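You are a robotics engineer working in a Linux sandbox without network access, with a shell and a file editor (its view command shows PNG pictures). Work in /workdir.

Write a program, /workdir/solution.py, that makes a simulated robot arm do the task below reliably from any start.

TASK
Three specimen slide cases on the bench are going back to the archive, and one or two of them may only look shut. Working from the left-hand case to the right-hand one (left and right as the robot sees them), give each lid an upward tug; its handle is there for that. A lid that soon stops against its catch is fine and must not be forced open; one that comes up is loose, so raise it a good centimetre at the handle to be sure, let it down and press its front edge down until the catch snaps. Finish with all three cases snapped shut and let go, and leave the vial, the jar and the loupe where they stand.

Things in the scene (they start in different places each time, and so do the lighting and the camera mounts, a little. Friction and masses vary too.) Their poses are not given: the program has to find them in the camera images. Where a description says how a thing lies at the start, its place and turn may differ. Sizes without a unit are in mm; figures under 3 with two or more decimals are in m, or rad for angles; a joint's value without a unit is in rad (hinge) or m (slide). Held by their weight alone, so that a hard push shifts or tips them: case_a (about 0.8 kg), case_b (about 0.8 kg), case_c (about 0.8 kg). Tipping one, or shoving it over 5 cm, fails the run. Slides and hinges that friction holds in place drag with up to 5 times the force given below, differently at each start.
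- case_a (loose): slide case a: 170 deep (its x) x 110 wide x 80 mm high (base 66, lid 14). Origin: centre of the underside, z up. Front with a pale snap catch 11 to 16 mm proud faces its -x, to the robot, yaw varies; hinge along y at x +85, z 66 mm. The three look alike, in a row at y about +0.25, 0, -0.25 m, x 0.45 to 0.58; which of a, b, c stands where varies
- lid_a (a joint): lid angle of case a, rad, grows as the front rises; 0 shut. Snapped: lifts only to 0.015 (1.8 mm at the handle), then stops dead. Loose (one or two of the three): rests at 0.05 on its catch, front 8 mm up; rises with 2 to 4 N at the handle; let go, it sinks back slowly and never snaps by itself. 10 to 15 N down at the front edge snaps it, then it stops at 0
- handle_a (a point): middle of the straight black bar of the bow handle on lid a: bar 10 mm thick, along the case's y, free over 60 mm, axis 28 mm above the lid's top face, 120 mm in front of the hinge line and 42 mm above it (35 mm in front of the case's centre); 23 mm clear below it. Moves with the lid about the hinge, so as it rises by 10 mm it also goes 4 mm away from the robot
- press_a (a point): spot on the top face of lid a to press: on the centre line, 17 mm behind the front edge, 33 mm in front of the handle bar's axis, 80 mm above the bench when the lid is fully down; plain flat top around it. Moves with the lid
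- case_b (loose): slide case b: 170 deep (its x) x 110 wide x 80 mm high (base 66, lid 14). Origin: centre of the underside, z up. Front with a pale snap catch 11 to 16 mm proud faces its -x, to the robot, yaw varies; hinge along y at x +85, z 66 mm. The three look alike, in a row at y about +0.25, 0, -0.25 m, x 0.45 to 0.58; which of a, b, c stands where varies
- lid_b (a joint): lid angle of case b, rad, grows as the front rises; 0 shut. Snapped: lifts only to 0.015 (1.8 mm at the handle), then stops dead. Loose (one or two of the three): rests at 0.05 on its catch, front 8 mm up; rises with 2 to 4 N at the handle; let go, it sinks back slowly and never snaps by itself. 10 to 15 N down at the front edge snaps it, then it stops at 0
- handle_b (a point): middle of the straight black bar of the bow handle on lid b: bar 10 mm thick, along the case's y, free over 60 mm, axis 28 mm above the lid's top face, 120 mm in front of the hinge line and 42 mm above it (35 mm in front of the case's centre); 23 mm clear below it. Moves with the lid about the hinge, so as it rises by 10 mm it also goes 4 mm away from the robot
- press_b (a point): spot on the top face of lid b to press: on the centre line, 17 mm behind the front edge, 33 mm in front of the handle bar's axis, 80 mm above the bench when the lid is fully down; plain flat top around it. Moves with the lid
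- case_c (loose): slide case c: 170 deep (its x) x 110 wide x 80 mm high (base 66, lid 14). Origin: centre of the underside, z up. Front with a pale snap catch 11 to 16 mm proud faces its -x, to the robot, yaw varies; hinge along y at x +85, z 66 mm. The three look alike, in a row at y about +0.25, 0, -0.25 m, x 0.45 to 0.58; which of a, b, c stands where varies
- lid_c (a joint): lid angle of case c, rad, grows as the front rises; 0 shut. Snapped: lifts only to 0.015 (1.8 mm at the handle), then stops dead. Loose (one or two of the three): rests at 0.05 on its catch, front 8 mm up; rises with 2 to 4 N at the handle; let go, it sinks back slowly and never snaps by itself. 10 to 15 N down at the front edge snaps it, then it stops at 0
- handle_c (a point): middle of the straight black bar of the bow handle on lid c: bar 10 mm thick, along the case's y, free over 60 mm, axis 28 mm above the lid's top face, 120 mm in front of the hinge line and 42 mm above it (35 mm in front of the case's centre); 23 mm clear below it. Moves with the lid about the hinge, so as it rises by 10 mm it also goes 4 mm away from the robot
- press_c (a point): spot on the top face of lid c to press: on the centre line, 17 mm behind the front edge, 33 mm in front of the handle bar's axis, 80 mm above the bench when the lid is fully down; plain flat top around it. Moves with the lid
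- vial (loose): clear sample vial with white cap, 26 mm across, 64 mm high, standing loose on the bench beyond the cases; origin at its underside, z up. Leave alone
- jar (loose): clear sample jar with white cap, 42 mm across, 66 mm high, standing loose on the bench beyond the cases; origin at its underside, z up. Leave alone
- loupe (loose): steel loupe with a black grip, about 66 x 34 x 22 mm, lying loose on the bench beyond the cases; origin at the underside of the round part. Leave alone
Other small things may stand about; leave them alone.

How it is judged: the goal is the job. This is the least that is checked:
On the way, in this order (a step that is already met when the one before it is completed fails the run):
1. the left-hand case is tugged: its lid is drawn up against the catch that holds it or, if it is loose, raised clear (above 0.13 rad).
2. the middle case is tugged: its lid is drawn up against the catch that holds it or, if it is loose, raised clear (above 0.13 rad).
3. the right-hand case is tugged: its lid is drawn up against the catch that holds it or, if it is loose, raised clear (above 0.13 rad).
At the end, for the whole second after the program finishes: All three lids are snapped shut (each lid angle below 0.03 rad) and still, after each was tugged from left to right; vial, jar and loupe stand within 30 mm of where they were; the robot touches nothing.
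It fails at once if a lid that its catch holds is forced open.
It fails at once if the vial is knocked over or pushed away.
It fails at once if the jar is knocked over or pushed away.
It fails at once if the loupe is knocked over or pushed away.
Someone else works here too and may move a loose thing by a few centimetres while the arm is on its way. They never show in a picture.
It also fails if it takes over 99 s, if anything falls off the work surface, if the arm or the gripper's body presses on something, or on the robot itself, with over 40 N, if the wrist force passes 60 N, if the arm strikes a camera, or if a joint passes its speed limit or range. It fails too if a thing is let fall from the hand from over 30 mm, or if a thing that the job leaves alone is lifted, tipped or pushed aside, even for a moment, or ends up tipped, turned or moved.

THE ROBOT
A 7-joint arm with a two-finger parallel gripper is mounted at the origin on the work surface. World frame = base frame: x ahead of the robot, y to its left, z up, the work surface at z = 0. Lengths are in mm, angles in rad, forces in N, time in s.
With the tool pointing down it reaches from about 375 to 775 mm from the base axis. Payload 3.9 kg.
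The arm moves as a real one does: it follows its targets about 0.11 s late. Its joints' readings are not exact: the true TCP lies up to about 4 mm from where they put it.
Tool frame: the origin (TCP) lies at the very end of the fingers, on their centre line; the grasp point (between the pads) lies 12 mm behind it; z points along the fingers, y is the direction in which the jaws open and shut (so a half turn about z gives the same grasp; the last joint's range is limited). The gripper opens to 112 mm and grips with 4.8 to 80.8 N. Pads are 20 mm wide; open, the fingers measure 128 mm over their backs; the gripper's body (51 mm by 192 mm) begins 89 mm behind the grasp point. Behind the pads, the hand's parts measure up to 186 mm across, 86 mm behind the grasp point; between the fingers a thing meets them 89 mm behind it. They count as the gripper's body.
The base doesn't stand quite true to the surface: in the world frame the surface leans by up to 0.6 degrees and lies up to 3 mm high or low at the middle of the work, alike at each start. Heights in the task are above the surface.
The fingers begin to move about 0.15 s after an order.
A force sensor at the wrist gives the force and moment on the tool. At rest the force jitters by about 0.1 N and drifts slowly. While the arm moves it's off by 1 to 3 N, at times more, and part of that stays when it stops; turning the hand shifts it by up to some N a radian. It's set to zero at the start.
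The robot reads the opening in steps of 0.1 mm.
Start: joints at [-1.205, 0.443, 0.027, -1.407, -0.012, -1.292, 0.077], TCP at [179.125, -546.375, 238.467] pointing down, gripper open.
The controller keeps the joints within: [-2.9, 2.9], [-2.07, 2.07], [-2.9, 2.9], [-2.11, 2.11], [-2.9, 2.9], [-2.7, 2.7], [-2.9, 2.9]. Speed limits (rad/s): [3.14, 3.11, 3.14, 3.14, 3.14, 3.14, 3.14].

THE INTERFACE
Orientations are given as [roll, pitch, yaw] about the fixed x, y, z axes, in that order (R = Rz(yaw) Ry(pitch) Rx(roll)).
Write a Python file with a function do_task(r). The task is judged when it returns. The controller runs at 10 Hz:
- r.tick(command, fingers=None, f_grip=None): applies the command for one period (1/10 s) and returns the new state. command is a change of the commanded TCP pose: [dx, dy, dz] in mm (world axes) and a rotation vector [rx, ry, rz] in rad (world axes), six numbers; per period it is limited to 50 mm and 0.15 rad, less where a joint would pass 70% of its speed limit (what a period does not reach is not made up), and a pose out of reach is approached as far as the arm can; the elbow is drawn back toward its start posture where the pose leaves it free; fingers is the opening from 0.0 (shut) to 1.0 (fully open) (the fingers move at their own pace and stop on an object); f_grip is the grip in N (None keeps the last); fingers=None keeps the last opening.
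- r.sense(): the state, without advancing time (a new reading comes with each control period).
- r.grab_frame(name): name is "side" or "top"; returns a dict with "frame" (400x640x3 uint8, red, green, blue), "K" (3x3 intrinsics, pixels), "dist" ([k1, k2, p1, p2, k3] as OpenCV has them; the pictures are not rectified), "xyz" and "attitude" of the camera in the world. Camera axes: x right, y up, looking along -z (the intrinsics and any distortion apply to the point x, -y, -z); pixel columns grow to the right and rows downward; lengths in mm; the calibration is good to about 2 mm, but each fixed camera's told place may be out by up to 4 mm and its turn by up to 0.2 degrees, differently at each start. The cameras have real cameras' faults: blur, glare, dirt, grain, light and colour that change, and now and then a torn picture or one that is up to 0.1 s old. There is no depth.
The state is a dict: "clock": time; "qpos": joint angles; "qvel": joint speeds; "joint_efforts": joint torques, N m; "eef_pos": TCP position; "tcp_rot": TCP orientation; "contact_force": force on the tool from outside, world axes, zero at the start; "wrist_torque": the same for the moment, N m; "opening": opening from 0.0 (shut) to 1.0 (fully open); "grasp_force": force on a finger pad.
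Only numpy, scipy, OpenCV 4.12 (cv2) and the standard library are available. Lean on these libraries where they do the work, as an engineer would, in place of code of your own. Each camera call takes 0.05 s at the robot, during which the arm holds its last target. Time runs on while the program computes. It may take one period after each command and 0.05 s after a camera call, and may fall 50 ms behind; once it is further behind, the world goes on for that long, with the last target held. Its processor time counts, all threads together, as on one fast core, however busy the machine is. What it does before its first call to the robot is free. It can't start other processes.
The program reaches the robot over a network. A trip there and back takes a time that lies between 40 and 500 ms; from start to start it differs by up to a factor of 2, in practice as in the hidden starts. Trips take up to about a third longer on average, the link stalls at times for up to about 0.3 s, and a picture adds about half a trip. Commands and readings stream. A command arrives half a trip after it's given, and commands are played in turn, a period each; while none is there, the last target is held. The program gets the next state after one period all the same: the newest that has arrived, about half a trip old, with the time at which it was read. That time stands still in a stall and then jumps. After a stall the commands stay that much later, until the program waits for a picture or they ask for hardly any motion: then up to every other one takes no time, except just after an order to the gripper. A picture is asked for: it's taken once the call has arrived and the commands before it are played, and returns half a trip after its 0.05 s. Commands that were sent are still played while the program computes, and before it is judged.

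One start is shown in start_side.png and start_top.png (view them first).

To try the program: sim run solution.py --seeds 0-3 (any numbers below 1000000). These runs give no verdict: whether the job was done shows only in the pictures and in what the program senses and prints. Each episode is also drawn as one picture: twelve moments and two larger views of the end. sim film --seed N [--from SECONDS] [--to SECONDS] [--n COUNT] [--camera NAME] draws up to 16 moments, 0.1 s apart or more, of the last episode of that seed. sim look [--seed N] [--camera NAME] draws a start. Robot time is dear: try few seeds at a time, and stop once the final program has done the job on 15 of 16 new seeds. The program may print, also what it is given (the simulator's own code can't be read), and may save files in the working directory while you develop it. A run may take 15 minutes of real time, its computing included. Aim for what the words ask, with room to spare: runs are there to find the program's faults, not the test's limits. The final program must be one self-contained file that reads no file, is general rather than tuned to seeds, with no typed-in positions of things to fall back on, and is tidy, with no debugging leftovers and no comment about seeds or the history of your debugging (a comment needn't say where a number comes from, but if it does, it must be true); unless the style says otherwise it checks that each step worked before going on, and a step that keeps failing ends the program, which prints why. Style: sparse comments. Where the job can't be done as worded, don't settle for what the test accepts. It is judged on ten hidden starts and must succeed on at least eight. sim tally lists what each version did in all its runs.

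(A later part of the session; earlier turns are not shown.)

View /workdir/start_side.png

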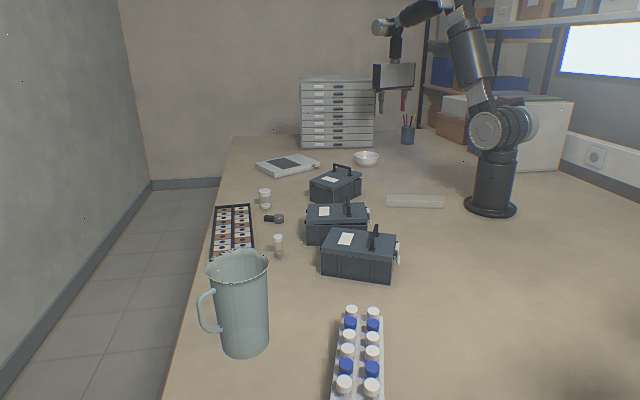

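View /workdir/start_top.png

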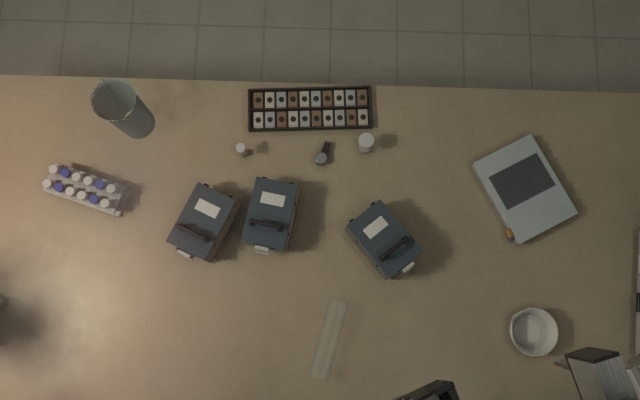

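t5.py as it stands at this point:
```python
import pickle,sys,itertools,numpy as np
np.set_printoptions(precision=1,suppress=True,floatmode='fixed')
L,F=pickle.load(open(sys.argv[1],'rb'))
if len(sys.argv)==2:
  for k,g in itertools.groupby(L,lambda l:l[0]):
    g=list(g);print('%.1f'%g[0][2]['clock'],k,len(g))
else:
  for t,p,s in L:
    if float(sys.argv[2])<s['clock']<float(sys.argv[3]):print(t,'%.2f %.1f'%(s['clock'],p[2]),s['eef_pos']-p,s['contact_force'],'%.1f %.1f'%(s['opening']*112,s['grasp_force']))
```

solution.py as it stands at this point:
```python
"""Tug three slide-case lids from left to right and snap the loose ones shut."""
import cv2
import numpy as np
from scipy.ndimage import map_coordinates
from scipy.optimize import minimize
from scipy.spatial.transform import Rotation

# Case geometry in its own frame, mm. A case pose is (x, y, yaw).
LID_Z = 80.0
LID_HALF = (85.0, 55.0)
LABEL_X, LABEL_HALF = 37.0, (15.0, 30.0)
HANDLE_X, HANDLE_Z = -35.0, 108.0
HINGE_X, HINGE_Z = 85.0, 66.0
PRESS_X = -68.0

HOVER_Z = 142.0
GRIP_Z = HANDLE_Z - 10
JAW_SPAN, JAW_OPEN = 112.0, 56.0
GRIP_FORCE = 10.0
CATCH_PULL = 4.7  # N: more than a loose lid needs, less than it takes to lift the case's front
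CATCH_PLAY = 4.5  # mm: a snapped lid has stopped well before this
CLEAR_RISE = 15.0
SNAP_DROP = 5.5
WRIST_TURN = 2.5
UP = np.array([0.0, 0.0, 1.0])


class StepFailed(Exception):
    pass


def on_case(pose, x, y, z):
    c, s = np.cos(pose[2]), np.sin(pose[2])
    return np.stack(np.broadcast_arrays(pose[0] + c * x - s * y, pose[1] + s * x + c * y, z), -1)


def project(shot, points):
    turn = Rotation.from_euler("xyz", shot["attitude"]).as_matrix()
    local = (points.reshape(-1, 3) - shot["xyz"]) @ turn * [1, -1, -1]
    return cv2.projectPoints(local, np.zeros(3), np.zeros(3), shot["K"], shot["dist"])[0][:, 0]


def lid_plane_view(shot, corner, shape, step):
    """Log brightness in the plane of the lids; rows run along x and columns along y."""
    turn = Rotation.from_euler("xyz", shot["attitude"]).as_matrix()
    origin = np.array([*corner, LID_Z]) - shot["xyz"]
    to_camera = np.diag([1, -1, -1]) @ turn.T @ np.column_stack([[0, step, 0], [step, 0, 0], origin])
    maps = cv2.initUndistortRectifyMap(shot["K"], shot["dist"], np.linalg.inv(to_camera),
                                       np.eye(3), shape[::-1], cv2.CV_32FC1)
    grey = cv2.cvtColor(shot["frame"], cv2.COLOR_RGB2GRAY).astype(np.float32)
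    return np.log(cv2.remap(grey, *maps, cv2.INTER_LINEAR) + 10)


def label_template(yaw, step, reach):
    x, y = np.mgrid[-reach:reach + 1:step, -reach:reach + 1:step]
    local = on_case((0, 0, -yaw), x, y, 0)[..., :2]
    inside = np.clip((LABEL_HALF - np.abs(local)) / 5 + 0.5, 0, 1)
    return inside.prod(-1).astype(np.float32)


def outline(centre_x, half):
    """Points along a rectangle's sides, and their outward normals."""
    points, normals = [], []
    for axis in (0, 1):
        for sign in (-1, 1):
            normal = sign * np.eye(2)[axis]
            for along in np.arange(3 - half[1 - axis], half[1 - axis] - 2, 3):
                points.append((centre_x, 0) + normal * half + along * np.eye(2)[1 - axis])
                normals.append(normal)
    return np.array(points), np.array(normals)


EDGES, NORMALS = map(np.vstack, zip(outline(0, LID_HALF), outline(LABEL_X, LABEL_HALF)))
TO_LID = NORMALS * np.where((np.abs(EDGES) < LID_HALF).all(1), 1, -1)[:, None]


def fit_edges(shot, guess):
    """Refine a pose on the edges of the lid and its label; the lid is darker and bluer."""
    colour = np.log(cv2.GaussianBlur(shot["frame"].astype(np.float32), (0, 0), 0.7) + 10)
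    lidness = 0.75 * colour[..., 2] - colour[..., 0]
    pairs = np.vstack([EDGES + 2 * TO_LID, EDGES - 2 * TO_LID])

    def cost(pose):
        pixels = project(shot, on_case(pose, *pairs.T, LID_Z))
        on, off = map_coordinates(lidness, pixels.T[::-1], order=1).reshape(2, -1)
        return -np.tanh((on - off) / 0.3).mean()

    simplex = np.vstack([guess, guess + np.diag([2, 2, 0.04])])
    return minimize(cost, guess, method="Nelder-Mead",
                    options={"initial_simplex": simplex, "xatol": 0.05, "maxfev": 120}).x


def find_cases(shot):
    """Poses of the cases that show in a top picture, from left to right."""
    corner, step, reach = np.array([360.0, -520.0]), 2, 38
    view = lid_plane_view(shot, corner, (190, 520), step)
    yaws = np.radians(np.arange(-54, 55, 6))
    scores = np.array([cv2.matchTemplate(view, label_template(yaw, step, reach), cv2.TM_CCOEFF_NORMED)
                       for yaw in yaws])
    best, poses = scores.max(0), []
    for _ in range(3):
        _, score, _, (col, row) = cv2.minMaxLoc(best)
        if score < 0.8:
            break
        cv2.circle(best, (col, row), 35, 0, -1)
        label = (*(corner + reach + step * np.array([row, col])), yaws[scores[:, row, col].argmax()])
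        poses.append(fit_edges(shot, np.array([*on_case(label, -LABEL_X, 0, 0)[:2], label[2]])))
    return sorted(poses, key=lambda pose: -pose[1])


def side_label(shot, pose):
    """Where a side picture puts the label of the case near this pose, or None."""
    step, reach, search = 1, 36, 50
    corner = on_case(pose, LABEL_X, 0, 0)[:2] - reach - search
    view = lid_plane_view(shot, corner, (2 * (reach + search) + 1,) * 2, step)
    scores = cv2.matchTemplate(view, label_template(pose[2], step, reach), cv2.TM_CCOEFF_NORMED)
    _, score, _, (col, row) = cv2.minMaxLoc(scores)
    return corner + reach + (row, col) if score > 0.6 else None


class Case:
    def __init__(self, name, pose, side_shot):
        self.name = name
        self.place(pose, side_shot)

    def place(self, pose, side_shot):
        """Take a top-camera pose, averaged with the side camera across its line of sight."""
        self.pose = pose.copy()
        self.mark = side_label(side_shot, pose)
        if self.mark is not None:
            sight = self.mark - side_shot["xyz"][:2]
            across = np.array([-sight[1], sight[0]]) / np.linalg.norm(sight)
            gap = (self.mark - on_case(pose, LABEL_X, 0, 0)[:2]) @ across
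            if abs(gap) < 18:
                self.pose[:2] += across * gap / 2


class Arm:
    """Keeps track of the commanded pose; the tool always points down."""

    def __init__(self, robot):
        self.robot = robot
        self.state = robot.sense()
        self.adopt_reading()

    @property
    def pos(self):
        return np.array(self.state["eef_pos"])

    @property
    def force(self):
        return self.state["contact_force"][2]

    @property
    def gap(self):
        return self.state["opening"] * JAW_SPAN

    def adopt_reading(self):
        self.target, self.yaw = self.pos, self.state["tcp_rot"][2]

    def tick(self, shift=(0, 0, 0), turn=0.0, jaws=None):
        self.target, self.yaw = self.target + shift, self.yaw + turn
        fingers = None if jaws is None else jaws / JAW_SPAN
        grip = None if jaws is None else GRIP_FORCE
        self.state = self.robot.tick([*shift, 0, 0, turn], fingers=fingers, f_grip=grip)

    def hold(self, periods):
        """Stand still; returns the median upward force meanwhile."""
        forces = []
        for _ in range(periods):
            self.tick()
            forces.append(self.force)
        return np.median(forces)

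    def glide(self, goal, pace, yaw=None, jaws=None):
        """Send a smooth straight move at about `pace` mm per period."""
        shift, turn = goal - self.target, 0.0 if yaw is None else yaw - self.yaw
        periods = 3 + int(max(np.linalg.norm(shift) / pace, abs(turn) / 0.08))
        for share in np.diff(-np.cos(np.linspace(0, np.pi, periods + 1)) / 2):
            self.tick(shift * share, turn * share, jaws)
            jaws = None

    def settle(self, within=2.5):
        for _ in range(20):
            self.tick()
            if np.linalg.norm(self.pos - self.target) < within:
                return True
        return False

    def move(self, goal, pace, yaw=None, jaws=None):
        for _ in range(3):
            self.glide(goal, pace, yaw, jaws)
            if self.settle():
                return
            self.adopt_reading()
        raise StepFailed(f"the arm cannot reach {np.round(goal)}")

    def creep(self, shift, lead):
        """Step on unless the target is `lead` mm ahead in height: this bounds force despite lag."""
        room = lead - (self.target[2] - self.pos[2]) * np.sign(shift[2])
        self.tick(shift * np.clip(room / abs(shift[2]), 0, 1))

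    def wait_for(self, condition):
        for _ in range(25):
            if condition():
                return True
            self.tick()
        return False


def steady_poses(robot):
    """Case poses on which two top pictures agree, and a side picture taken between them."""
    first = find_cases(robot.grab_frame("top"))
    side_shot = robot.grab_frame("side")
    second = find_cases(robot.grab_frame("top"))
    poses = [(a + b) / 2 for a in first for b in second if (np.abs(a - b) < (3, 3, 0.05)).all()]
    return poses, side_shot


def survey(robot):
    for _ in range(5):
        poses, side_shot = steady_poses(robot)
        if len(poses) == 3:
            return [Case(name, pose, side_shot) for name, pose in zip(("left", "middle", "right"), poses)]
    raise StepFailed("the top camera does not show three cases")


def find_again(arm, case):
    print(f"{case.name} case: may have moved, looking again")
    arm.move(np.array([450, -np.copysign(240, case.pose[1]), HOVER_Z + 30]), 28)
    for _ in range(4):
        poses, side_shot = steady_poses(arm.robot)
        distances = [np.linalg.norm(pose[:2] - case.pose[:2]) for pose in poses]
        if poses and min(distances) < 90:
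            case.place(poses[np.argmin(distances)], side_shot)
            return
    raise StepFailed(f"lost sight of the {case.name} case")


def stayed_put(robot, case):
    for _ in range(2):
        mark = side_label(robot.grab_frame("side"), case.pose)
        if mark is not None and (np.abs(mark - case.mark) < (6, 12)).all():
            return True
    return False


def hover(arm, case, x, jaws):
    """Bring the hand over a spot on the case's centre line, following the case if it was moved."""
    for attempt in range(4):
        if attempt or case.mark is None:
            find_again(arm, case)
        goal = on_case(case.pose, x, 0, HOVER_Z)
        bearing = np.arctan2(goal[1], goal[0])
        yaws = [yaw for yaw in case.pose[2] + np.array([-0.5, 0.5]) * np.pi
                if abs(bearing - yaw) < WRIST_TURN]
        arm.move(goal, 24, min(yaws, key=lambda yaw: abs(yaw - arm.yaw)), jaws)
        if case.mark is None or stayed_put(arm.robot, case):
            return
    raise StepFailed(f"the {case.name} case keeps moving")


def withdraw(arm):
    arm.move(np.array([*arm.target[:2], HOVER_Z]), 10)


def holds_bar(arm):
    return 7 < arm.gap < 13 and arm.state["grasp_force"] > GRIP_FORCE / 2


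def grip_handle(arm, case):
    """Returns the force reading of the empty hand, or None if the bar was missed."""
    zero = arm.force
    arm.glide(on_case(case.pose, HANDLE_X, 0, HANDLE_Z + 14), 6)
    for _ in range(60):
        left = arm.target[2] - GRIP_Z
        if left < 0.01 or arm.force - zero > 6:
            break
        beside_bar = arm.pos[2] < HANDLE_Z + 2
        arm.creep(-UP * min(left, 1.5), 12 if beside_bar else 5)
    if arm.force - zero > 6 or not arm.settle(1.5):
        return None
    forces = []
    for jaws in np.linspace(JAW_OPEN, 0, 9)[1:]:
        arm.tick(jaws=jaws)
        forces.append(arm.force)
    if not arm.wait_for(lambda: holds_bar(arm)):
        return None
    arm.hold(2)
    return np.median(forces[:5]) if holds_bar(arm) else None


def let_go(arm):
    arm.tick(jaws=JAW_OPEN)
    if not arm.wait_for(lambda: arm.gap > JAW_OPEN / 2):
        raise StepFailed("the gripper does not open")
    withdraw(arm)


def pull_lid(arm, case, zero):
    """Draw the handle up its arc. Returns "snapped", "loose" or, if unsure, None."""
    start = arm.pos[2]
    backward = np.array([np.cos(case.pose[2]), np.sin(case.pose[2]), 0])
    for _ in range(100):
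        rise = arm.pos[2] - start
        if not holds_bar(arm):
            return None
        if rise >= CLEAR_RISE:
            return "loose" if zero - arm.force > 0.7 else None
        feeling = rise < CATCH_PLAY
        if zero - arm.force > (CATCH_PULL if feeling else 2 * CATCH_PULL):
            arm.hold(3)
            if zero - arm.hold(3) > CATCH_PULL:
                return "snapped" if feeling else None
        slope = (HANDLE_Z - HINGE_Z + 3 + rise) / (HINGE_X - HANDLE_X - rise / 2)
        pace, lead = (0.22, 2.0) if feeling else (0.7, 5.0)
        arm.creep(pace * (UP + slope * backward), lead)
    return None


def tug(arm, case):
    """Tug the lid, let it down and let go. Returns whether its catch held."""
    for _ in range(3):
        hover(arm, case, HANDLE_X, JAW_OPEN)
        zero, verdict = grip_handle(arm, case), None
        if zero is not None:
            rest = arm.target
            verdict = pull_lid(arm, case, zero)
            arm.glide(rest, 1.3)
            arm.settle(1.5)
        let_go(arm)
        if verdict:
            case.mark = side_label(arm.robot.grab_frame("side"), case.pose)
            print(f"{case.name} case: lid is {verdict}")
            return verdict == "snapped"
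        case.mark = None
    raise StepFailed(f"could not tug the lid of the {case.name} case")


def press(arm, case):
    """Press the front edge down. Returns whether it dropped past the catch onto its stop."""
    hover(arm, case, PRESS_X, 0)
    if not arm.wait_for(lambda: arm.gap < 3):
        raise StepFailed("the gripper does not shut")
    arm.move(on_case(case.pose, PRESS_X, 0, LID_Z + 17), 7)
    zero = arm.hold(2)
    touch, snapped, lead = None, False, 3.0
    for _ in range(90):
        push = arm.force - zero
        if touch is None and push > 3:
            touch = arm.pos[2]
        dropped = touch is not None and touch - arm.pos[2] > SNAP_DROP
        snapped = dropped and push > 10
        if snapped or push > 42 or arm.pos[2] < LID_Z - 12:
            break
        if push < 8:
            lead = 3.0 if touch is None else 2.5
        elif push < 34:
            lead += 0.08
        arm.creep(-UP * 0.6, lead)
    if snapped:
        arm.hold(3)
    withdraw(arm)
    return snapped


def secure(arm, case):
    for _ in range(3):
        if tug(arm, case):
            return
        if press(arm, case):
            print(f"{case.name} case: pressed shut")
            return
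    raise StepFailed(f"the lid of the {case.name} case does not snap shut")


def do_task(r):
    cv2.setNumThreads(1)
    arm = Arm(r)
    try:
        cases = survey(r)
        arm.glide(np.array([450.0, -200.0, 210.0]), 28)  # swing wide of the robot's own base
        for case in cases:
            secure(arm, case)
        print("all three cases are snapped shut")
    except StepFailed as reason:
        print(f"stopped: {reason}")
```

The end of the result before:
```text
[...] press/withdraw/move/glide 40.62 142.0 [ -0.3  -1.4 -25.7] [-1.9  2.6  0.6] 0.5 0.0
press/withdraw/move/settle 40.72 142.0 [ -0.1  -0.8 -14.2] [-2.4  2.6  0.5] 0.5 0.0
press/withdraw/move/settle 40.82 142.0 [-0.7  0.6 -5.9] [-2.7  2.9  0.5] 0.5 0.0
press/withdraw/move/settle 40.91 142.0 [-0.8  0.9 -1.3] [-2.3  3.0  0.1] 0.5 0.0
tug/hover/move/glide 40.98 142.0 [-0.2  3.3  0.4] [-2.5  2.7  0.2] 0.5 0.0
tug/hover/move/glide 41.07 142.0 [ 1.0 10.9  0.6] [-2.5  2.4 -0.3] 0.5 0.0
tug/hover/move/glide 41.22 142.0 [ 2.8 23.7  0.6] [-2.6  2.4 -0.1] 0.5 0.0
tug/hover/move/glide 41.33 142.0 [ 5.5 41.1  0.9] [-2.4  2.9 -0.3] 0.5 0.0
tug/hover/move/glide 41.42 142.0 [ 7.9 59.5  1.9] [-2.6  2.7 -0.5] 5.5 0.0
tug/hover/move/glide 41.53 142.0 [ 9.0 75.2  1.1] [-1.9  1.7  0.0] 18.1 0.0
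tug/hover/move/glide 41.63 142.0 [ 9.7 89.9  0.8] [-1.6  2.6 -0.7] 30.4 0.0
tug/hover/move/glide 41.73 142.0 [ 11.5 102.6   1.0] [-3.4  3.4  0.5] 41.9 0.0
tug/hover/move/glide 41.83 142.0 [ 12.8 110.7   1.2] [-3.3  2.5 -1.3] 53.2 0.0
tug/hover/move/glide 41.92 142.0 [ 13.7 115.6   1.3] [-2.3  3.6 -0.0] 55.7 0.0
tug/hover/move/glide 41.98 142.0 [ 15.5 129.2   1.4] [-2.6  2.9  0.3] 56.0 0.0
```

```bash
cd /workdir; python3 - <<'E'
s=open('solution.py').read()
def R(a,b):
    global s
    assert s.count(a)==1,a
    s=s.replace(a,b)
R("CATCH_PULL = 4.7","CATCH_PULL = 4.5")
R("CATCH_PLAY = 4.5 ","CATCH_PLAY = 7.5 ")
R("SNAP_DROP = 5.5\n","SNAP_DROP = 6.0\nMAX_PUSH = 45.0\n")
R("""        feeling = rise < CATCH_PLAY
        if zero - arm.force > (CATCH_PULL if feeling else 2 * CATCH_PULL):""","""        near_catch = rise < CATCH_PLAY
        if zero - arm.force > (CATCH_PULL if near_catch else 2 * CATCH_PULL):""")
R('"snapped" if feeling else None','"snapped" if near_catch else None')
R("(0.22, 2.0) if feeling else","(0.22, 2.0) if rise < CATCH_PLAY / 2 else")
R("for _ in range(90):","for _ in range(120):")
R("push > 42","push > MAX_PUSH")
R("""        if push < 8:
            lead = 3.0 if touch is None else 2.5
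        elif push < 34:
            lead += 0.08
""","""        lead = lead + 0.15 if push > 6 else 3.0
""")
R("""        if attempt or case.mark is None:
""","""        if attempt:
""")
R("""    for _ in range(3):
        hover(arm, case, HANDLE_X""","""    for attempt in range(3):
        if attempt:
            find_again(arm, case)
        hover(arm, case, HANDLE_X""")
R("        case.mark = None\n","")
R("(6, 12)","(5, 9)")
open('solution.py','w').write(s)
E
cat solution.py wrap.txt > dev.py; sed 's/print(f"{case.name} case: pressed shut")/print("pressed; re-tug:", tug(arm, case))/' dev.py > dev2.py; sim run dev2.py --seeds 3; sim run dev.py --seeds 4-7
```

```text
seed 3: ran (95.49 s, 0.28 s of it while the program computed)
  peaks (forces smoothed over 0.04 s; joint_speed as a share of its limit): {'wrist_N': 29.05, 'joint_speed': 0.29}; upsets: ['case_a was moved 25 mm at 2.9 s']
  printed:
    left case: lid is snapped
    middle case: may have moved, looking again
    middle case: lid is loose
    middle case: lid is snapped
    pressed; re-tug: True
    right case: lid is loose
    right case: lid is snapped
    pressed; re-tug: True
    all three cases are snapped shut
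    [[523.0, 179.0], [592.0, -82.0], [607.0, -237.0], [523.0, 179.0], [524.0, 179.0], [579.0, -60.0], [579.0, -60.0], [579.0, -61.0], [579.0, -60.0], [578.0, -60.0], [578.0, -60.0], [578.0, -53.0], [580.0, -54.0], [607.0, -237.0], [605.0, -236.0], [605.0, -236.0], [605.0, -228.0], [607.0, -229.0]]
    pull t10 rise 2.8 F early [2.0, 1.9, 1.9, 2.5, 2.6, 3.0, 6.7, 7.0, 7.1] max 7.1
    pull t28 rise 15.6 F early [-3.1, -3.7, -4.1, -2.1, 2.7, 2.8, 3.2, 2.5, 2.7, 2.5, 2.7] max 3.9
    press touch 88.4 end 80.5 snapF 29 n 44
    pull t51 rise 3.9 F early [-1.5, -1.5, -2.2, -2.2, -1.3, 2.2, 1.9, 2.2, 5.7, 7.0, 6.8, 7.0] max 7.0
    pull t63 rise 15.5 F early [-1.8, -2.6, -3.1, -2.8, -2.8, 2.3, 2.4, 2.3, 2.6, 2.4, 2.2] max 3.3
    press touch 88.1 end 80.1 snapF 29 n 53
    pull t87 rise 4.2 F early [-0.2, -0.3, -0.3, -0.2, 0.4, 2.4, 2.1, 2.1, 3.7, 6.4, 6.5, 6.7] max 6.7
    qmax [1.21 0.6  0.18 1.89 0.07 1.29 1.99]
    d/r_335771.pkl
seed 3 drawn, picture: /workdir/pics/film_11_3.png
1 run
seed 4: ran (70.6 s, 0.12 s of it while the program computed)
  peaks (forces smoothed over 0.04 s; joint_speed as a share of its limit): {'wrist_N': 29.27, 'joint_speed': 0.44}
  printed:
    left case: lid is loose
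    left case: pressed shut
    middle case: lid is loose
    middle case: pressed shut
    right case: lid is snapped
    all three cases are snapped shut
    [[561.0, 142.0], [643.0, -119.0], [586.0, -305.0], [560.0, 141.0], [562.0, 142.0], [562.0, 142.0], [643.0, -119.0], [642.0, -120.0], [641.0, -120.0], [586.0, -304.0], [585.0, -304.0]]
    pull t10 rise 15.2 F early [1.8, 1.9, 1.9, 2.1, 2.5, 2.4, 2.4, 2.5, 2.5, 2.4, 2.4, 2.5, 2.4] max 3.1
    press touch 89.0 end 81.0 snapF 27 n 42
    pull t37 rise 15.0 F early [0.2, 0.7, 1.4, 1.7, 2.3, 1.9, 2.0, 2.1, 2.4, 2.7, 2.8, 3.0, 3.3, 3.1] max 3.5
    press touch 88.6 end 80.7 snapF 28 n 47
    pull t63 rise 3.3 F early [-0.6, -2.3, -2.9, -1.3, -1.4, 1.8, 1.9, 5.7, 6.1, 6.9] max 6.9
    qmax [1.21 0.62 0.33 1.83 0.14 1.29 2.57]
    d/r_313480.pkl
seed 5: ran (65.4 s, 0.13 s of it while the program computed)
  peaks (forces smoothed over 0.04 s; joint_speed as a share of its limit): {'wrist_N': 29.12, 'joint_speed': 0.32}
  printed:
    left case: lid is loose
    left case: pressed shut
    middle case: lid is snapped
    right case: lid is loose
    right case: pressed shut
    all three cases are snapped shut
    [[537.0, 321.0], [526.0, 56.0], [446.0, -317.0], [537.0, 320.0], [538.0, 319.0], [538.0, 319.0], [526.0, 55.0], [528.0, 55.0], [447.0, -316.0], [444.0, -316.0], [444.0, -317.0]]
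    pull t11 rise 15.1 F early [0.5, 1.0, 1.5, 1.6, 2.1, 2.4, 2.5, 2.8, 2.8, 2.9, 3.0, 2.7] max 3.2
    press touch 89.0 end 81.0 snapF 28 n 45
    pull t34 rise 3.5 F early [-3.4, -3.6, -4.1, -1.1, 2.6, 2.3, 6.1, 6.0, 6.5, 6.3] max 6.6
    pull t47 rise 15.5 F early [1.6, 2.5, 2.1, 2.6, 2.8, 2.8, 2.5, 2.4, 2.4, 2.7] max 3.6
    press touch 86.8 end 79.0 snapF 29 n 45
    qmax [1.21 0.58 0.22 1.95 0.1  1.29 2.44]
    d/r_321846.pkl
seed 6: ran (71.51 s, 0.12 s of it while the program computed)
  peaks (forces smoothed over 0.04 s; joint_speed as a share of its limit): {'wrist_N': 28.56, 'joint_speed': 0.32}
  printed:
    left case: lid is loose
    left case: pressed shut
    middle case: lid is snapped
    right case: lid is loose
    right case: pressed shut
    all three cases are snapped shut
    [[555.0, 339.0], [547.0, 76.0], [641.0, -195.0], [555.0, 338.0], [554.0, 339.0], [554.0, 339.0], [546.0, 76.0], [545.0, 75.0], [641.0, -196.0], [640.0, -195.0], [640.0, -195.0]]
    pull t12 rise 15.0 F early [0.2, 0.8, 1.3, 1.4, 1.8, 2.1, 2.1, 2.3, 2.5, 2.6, 2.6, 2.5, 2.3, 2.2] max 2.8
    press touch 89.2 end 81.2 snapF 27 n 50
    pull t37 rise 3.8 F early [0.1, -5.4, -4.3, -4.3, 2.2, 1.7, 1.9, 1.9, 2.7, 6.3, 6.6, 6.6] max 6.8
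    pull t51 rise 14.7 F early [2.0, 2.2, 1.9, 2.2, 2.1, 2.5, 1.7, 1.9, 2.2, 2.1] max 3.0
    press touch 88.5 end 80.6 snapF 27 n 53
    qmax [1.21 0.62 0.19 1.85 0.1  1.29 2.45]
    d/r_349889.pkl
seed 7: ran (66.65 s, 0.16 s of it while the program computed)
  peaks (forces smoothed over 0.04 s; joint_speed as a share of its limit): {'wrist_N': 28.57, 'joint_speed': 0.28}
  printed:
    left case: lid is loose
    left case: pressed shut
    middle case: lid is loose
    middle case: pressed shut
    right case: lid is snapped
    all three cases are snapped shut
    [[472.0, 342.0], [549.0, -16.0], [448.0, -311.0], [472.0, 341.0], [471.0, 341.0], [471.0, 341.0], [549.0, -16.0], [548.0, -15.0], [548.0, -15.0], [448.0, -312.0], [450.0, -313.0]]
    pull t11 rise 15.6 F early [0.4, 1.0, 1.5, 2.3, 2.6, 2.4, 2.7, 2.8, 2.5, 2.5, 2.6, 2.7, 2.6] max 3.3
    press touch 88.6 end 80.7 snapF 29 n 48
    pull t36 rise 15.6 F early [-5.2, -6.8, 1.3, 2.2, 2.6, 2.7, 2.9, 2.4, 2.5, 2.5] max 3.4
    press touch 88.3 end 80.4 snapF 26 n 43
    pull t60 rise 1.4 F early [2.2, 2.2, 1.9, 1.8, 4.6, 6.5, 6.6] max 6.6
    qmax [1.21 0.49 0.28 1.96 0.13 1.29 2.19]
    d/r_310290.pkl
seed 4 drawn, picture: /workdir/pics/film_15_4.png
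seed 5 drawn, picture: /workdir/pics/film_15_5.png
seed 6 drawn, picture: /workdir/pics/film_15_6.png
seed 7 drawn, picture: /workdir/pics/film_15_7.png
4 run
```

```bash
cd /workdir; python3 t5.py d/r_310290.pkl 33.5 44.5 | cut -c5-; python3 - <<'E'
import pickle,glob,numpy as np
for p in glob.glob('d/r_*'):
    L,F=pickle.load(open(p,'rb'));o={}
    for t,_,s in L:
        k='/'.join(t.split('/')[:2]);o[k]=max(o.get(k,0),round(float(s['contact_force'][2]),1))
    print(p,{k:v for k,v in o.items() if k.startswith('tug')})
E
```

```text
grip_handle/creep 33.57 107.2 [ 0.1 -0.4  4.0] [ 0.3 -0.5  0.3] 56.0 0.0
grip_handle/creep 33.71 106.2 [ 0.0 -0.4  3.2] [ 0.1 -0.4 -0.1] 56.0 0.0
grip_handle/creep 33.82 104.7 [ 0.0 -0.4  3.8] [-0.0 -0.6  0.2] 56.0 0.0
grip_handle/creep 33.91 103.2 [ 0.0 -0.4  4.9] [ 0.1 -0.4 -0.0] 56.0 0.0
grip_handle/creep 34.01 101.7 [ 0.1 -0.4  5.8] [ 0.0 -0.5  0.1] 56.0 0.0
grip_handle/creep 34.09 100.2 [ 0.1 -0.4  6.5] [ 0.1 -0.2  0.1] 56.0 0.0
grip_handle/creep 34.20 98.7 [ 0.1 -0.4  6.4] [-0.1 -0.7  0.3] 56.0 0.0
grip_handle/creep 34.31 98.0 [ 0.0 -0.4  5.4] [ 0.0 -0.4 -0.2] 56.0 0.0
grip_handle/settle 34.40 98.0 [ 0.1 -0.4  4.0] [ 0.1 -0.2 -0.0] 56.0 0.0
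grip_handle/settle 34.50 98.0 [ 0.1 -0.4  2.5] [ 0.2 -0.5 -0.0] 56.0 0.0
grip_handle/settle 34.62 98.0 [-0.0 -0.4  1.1] [ 0.0 -0.3  0.0] 56.0 0.0
grip_handle 34.72 98.0 [-0.0 -0.4  0.6] [ 0.2 -0.3  0.1] 56.0 0.0
grip_handle 34.80 98.0 [ 0.0 -0.4  0.5] [-0.1 -0.5  0.1] 56.0 0.0
grip_handle 34.91 98.0 [ 0.0 -0.4  0.4] [ 0.1 -0.4  0.1] 56.0 0.0
grip_handle 34.98 98.0 [-0.1 -0.4  0.4] [ 0.0 -0.4  0.1] 56.0 0.0
grip_handle 35.05 98.0 [-0.1 -0.4  0.3] [ 0.1 -0.4  0.1] 55.6 0.0
grip_handle 35.19 98.0 [-0.1 -0.4  0.2] [-0.0 -0.5  0.0] 46.1 0.0
grip_handle 35.29 98.0 [-0.1 -0.4  0.1] [-0.1 -0.5 -0.1] 39.1 0.0
grip_handle 35.38 98.0 [-0.1 -0.4  0.1] [ 0.1 -0.5  0.1] 32.9 0.0
grip_handle/wait_for 35.51 98.0 [-0.2 -0.4 -0.0] [-0.1 -0.6  0.1] 23.8 0.0
grip_handle/wait_for 35.62 98.0 [-0.2 -0.4 -0.1] [-0.0 -0.6  0.1] 16.5 0.0
grip_handle/wait_for 35.71 98.0 [ 0.1 -0.4 -0.1] [ 1.0 -0.3  0.0] 9.9 1.5
grip_handle/wait_for 35.79 98.0 [ 0.1 -0.4 -0.2] [-0.7 -0.3  2.8] 9.6 10.0
grip_handle/hold 35.92 98.0 [ 0.1 -0.4 -0.2] [-1.4 -0.1  3.7] 9.6 10.0
grip_handle/hold 35.96 98.0 [ 0.1 -0.5 -0.2] [-1.5 -0.1  4.0] 9.6 10.0
pull_lid/creep 36.10 98.2 [ 0.1 -0.5 -0.4] [-1.7 -0.2  5.2] 9.6 10.0
pull_lid/creep 36.21 98.4 [ 0.1 -0.5 -0.7] [-2.0 -0.2  6.1] 9.6 10.0
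pull_lid/creep 36.31 98.7 [ 0.1 -0.6 -0.9] [-2.2 -0.1  6.8] 9.6 10.0
pull_lid/creep 36.38 98.9 [-0.0 -0.6 -1.1] [-1.2 -0.1  4.8] 9.6 10.0
pull_lid/creep 36.49 99.1 [-0.1 -0.5 -1.2] [ 0.9 -0.9 -1.3] 9.6 10.0
pull_lid/creep 36.62 99.3 [-0.2 -0.6 -1.1] [ 0.2 -1.1 -2.4] 9.6 10.0
pull_lid/creep 36.68 99.5 [-0.1 -0.5 -1.1] [ 0.3 -0.9 -2.2] 9.6 10.0
pull_lid/creep 36.77 99.8 [-0.1 -0.5 -1.0] [ 0.9 -1.0 -2.5] 9.6 10.0
pull_lid/creep 36.88 100.0 [-0.5 -0.4 -0.8] [ 0.6 -0.6 -2.6] 9.6 10.0
pull_lid/creep 36.99 100.2 [-1.0 -0.4 -0.8] [ 0.9 -0.4 -2.7] 9.6 10.0
pull_lid/creep 37.11 100.4 [-1.4 -0.4 -0.9] [ 0.9 -0.6 -2.7] 9.6 10.0
pull_lid/creep 37.19 100.6 [-1.7 -0.5 -0.9] [ 1.0 -0.4 -2.7] 9.6 10.0
pull_lid/creep 37.31 100.9 [-2.0 -0.5 -1.0] [ 0.9 -0.4 -2.9] 9.6 10.0
pull_lid/creep 37.40 101.1 [-1.9 -0.5 -0.8] [-0.4 -0.2 -2.3] 9.6 10.0
pull_lid/creep 37.51 101.3 [-1.5 -0.5 -0.6] [-0.7 -0.3 -2.4] 9.6 10.0
pull_lid/creep 37.60 101.5 [-1.0 -0.5 -0.4] [-0.7 -0.5 -2.3] 9.6 10.0
pull_lid/creep 37.68 101.7 [-0.8 -0.5 -0.4] [-0.5 -0.4 -2.5] 9.6 10.0
pull_lid/creep 37.78 102.0 [-0.6 -0.5 -0.3] [-0.5 -0.4 -2.6] 9.6 10.0
pull_lid/creep 37.88 102.7 [-0.7 -0.5 -0.8] [-0.8 -0.6 -2.5] 9.6 10.0
pull_lid/creep 38.02 103.4 [-0.8 -0.6 -1.1] [-0.6 -0.6 -2.5] 9.6 10.0
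pull_lid/creep 38.11 104.1 [-0.9 -0.6 -1.6] [-0.7 -0.4 -2.4] 9.6 10.0
pull_lid/creep 38.22 104.8 [-1.0 -0.6 -1.9] [-0.6 -0.3 -2.6] 9.6 10.0
pull_lid/creep 38.32 105.5 [-1.0 -0.6 -1.9] [-0.5 -0.5 -2.4] 9.6 10.0
pull_lid/creep 38.41 106.2 [-1.0 -0.6 -1.9] [-0.6 -0.6 -2.4] 9.6 10.0
pull_lid/creep 38.50 106.9 [-1.0 -0.6 -2.0] [-0.8 -0.7 -2.8] 9.6 10.0
pull_lid/creep 38.59 107.6 [-1.1 -0.6 -2.0] [-0.5 -0.8 -2.7] 9.6 10.0
pull_lid/creep 38.72 108.3 [-1.0 -0.6 -1.8] [-0.1 -0.6 -2.7] 9.6 10.0
pull_lid/creep 38.81 109.0 [-1.0 -0.6 -1.9] [-0.1 -1.0 -2.6] 9.6 10.0
pull_lid/creep 38.92 109.7 [-1.0 -0.6 -1.8] [ 0.1 -0.6 -2.8] 9.6 10.0
pull_lid/creep 38.98 110.4 [-1.1 -0.6 -2.1] [ 0.1 -0.6 -3.0] 9.6 10.0
pull_lid/creep 39.09 111.1 [-1.0 -0.6 -2.0] [ 0.6 -0.5 -3.0] 9.6 10.0
pull_lid/creep 39.20 111.8 [-1.0 -0.6 -2.0] [ 0.6 -0.7 -3.0] 9.6 10.0
pull_lid/creep 39.27 112.5 [-1.1 -0.6 -2.1] [ 0.6 -0.7 -3.1] 9.6 10.0
pull_lid/creep 39.40 113.2 [-1.0 -0.6 -2.0] [ 0.9 -0.6 -3.2] 9.6 10.0
pull_lid/creep 39.48 113.9 [-1.2 -0.6 -2.2] [ 0.8 -0.6 -3.4] 9.6 10.0
pull_lid/creep 39.62 114.6 [-1.1 -0.6 -1.9] [ 0.6 -0.5 -3.4] 9.6 10.0
pull_lid/creep 39.72 115.3 [-1.2 -0.6 -1.9] [ 0.6 -0.5 -3.1] 9.6 10.0
glide 39.81 115.1 [-0.8 -0.5 -1.1] [ 0.7 -0.6 -3.1] 9.6 10.0
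glide 39.91 114.7 [-0.3 -0.4  0.0] [ 0.4 -0.5 -3.4] 9.6 10.0
glide 40.01 114.0 [ 0.4 -0.2  1.5] [ 0.6 -0.4 -3.2] 9.6 10.0
glide 40.11 113.0 [ 1.0 -0.1  2.9] [ 0.6 -0.3 -3.1] 9.6 10.0
glide 40.22 111.8 [ 1.6 -0.1  4.0] [ 0.2  0.0 -2.5] 9.6 10.0
glide 40.30 110.5 [2.1 0.1 5.3] [-0.3  0.1 -2.1] 9.6 10.0
glide 40.38 109.0 [2.9 0.2 6.9] [-0.4  0.3 -2.0] 9.6 10.0
glide 40.48 107.4 [3.6 0.2 8.2] [-0.7 -0.5 -1.4] 9.6 10.0
glide 40.58 105.8 [3.8 0.2 8.6] [-0.7  0.3 -1.8] 9.6 10.0
glide 40.72 104.3 [3.6 0.1 8.4] [-0.6  0.4 -1.1] 9.6 10.0
glide 40.80 102.8 [3.7 0.1 8.9] [-0.3  0.5 -1.0] 9.6 10.0
glide 40.89 101.4 [3.8 0.0 9.1] [-0.4  0.3 -0.6] 9.6 10.0
glide 41.01 100.3 [ 3.1 -0.2  7.8] [-0.5  0.0  0.2] 9.6 10.0
glide 41.08 99.3 [ 2.8 -0.3  7.2] [-1.1 -0.2  0.0] 9.6 10.0
glide 41.22 98.6 [ 1.9 -0.5  4.9] [-1.0 -0.8  0.5] 9.6 10.0
glide 41.25 98.1 [ 1.8 -0.5  4.8] [-1.0 -0.6  0.5] 9.6 10.0
glide 41.41 98.0 [ 1.0 -0.6  2.8] [-1.2 -0.5  0.0] 9.6 10.0
settle 41.49 98.0 [ 0.7 -0.7  2.0] [-0.8 -0.4 -0.1] 9.6 10.0
settle 41.61 98.0 [ 0.4 -0.7  1.2] [-1.0 -1.4 -0.2] 9.6 10.0
let_go 41.70 98.0 [ 0.4 -0.6  0.8] [-0.5 -1.3 -0.3] 9.6 10.0
let_go/wait_for 41.82 98.0 [ 0.4 -0.5  0.7] [-0.3 -1.4 -0.4] 9.6 10.0
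let_go/wait_for 41.89 98.0 [ 0.4 -0.4  0.7] [-0.1 -1.5 -0.4] 9.6 10.0
let_go/wait_for 42.02 98.0 [ 0.4 -0.4  0.7] [ 0.0 -1.3 -0.6] 9.6 10.0
let_go/wait_for 42.02 98.0 [ 0.3 -0.4  0.7] [ 0.1 -1.4 -0.6] 9.6 10.0
let_go/wait_for 42.02 98.0 [ 0.3 -0.4  0.7] [ 0.1 -1.4 -0.6] 9.6 10.0
let_go/wait_for 42.29 98.0 [ 0.3 -0.2  0.7] [ 0.0 -0.5 -0.0] 36.4 0.0
let_go/withdraw/move/glide 42.38 100.2 [ 0.3 -0.2 -1.5] [ 0.0 -0.6  0.0] 46.9 0.0
let_go/withdraw/move/glide 42.46 106.3 [ 0.3 -0.2 -7.6] [-0.0 -0.6  0.1] 54.2 0.0
let_go/withdraw/move/glide 42.58 115.1 [  0.3  -0.2 -16.4] [-0.1 -0.4 -0.0] 55.8 0.0
let_go/withdraw/move/glide 42.70 124.9 [  0.3  -0.2 -26.2] [ 0.1 -0.5  0.0] 56.0 0.0
let_go/withdraw/move/glide 42.78 133.7 [ -1.7  -0.3 -35.0] [ 0.3  0.3 -0.9] 56.0 0.0
let_go/withdraw/move/glide 42.92 139.8 [ -3.6   0.1 -33.3] [-0.4 -0.8 -0.7] 56.0 0.0
let_go/withdraw/move/glide 42.99 142.0 [ -2.2   0.5 -27.1] [ 0.5 -0.6 -0.2] 56.0 0.0
let_go/withdraw/move/settle 43.09 142.0 [ -0.8   0.4 -15.7] [ 0.3 -0.5  0.6] 56.0 0.0
let_go/withdraw/move/settle 43.19 142.0 [-0.0  0.1 -6.6] [ 1.1 -0.5  0.2] 56.0 0.0
let_go/withdraw/move/settle 43.29 142.0 [ 0.3 -0.1 -1.1] [ 0.2 -0.8  0.1] 56.0 0.0
s/hover/move/glide 43.95 142.0 [4.8 0.3 0.7] [-0.1 -0.3 -0.2] 56.0 0.0
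s/hover/move/glide 44.02 142.0 [16.2  2.4  0.7] [-0.2 -0.4 -0.4] 56.0 0.0
s/hover/move/glide 44.09 142.0 [27.7  4.6  0.7] [-0.1 -0.4 -0.2] 56.0 0.0
s/hover/move/glide 44.24 142.0 [28.8  4.0  1.7] [ 1.1 -0.5 -0.8] 53.3 0.0
s/hover/move/settle 44.33 142.0 [19.2  2.2  1.2] [-0.2 -0.1  0.2] 43.5 0.0
s/hover/move/settle 44.43 142.0 [8.7 0.2 1.3] [-0.4 -0.2  0.6] 31.2 0.0
s/hover/move/settle 44.48 142.0 [ 5.0 -0.4  1.5] [-0.7 -1.1  0.6] 26.0 0.0
d/r_310290.pkl {'tug/hover': 1.6, 'tug/grip_handle': 4.0, 'tug/pull_lid': 6.8, 'tug/glide': 0.5, 'tug/settle': 0, 'tug/let_go': 5.2}
d/r_335771.pkl {'tug/hover': 1.4, 'tug/grip_handle': 2.7, 'tug/pull_lid': 4.1, 'tug/glide': 0.9, 'tug/settle': 0, 'tug/let_go': 1.4}
d/r_312866.pkl {'tug/hover': 1.7, 'tug/grip_handle': 0.7, 'tug/pull_lid': 0.2, 'tug/glide': 0.4, 'tug/settle': 0, 'tug/let_go': 0.9}
d/r_349889.pkl {'tug/hover': 2.0, 'tug/grip_handle': 2.1, 'tug/pull_lid': 5.4, 'tug/glide': 1.1, 'tug/settle': 5.6, 'tug/let_go': 7.5}
d/r_321846.pkl {'tug/hover': 1.4, 'tug/grip_handle': 4.6, 'tug/pull_lid': 4.5, 'tug/glide': 0.4, 'tug/settle': 4.2, 'tug/let_go': 6.3}
d/r_322518.pkl {'tug/hover': 1.8, 'tug/grip_handle': 2.8, 'tug/pull_lid': 1.3, 'tug/glide': 0.5, 'tug/settle': 0, 'tug/let_go': 1.2}
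d/r_313480.pkl {'tug/hover': 1.5, 'tug/grip_handle': 0.7, 'tug/pull_lid': 2.9, 'tug/glide': 0, 'tug/settle': 7.7, 'tug/let_go': 7.7}
```

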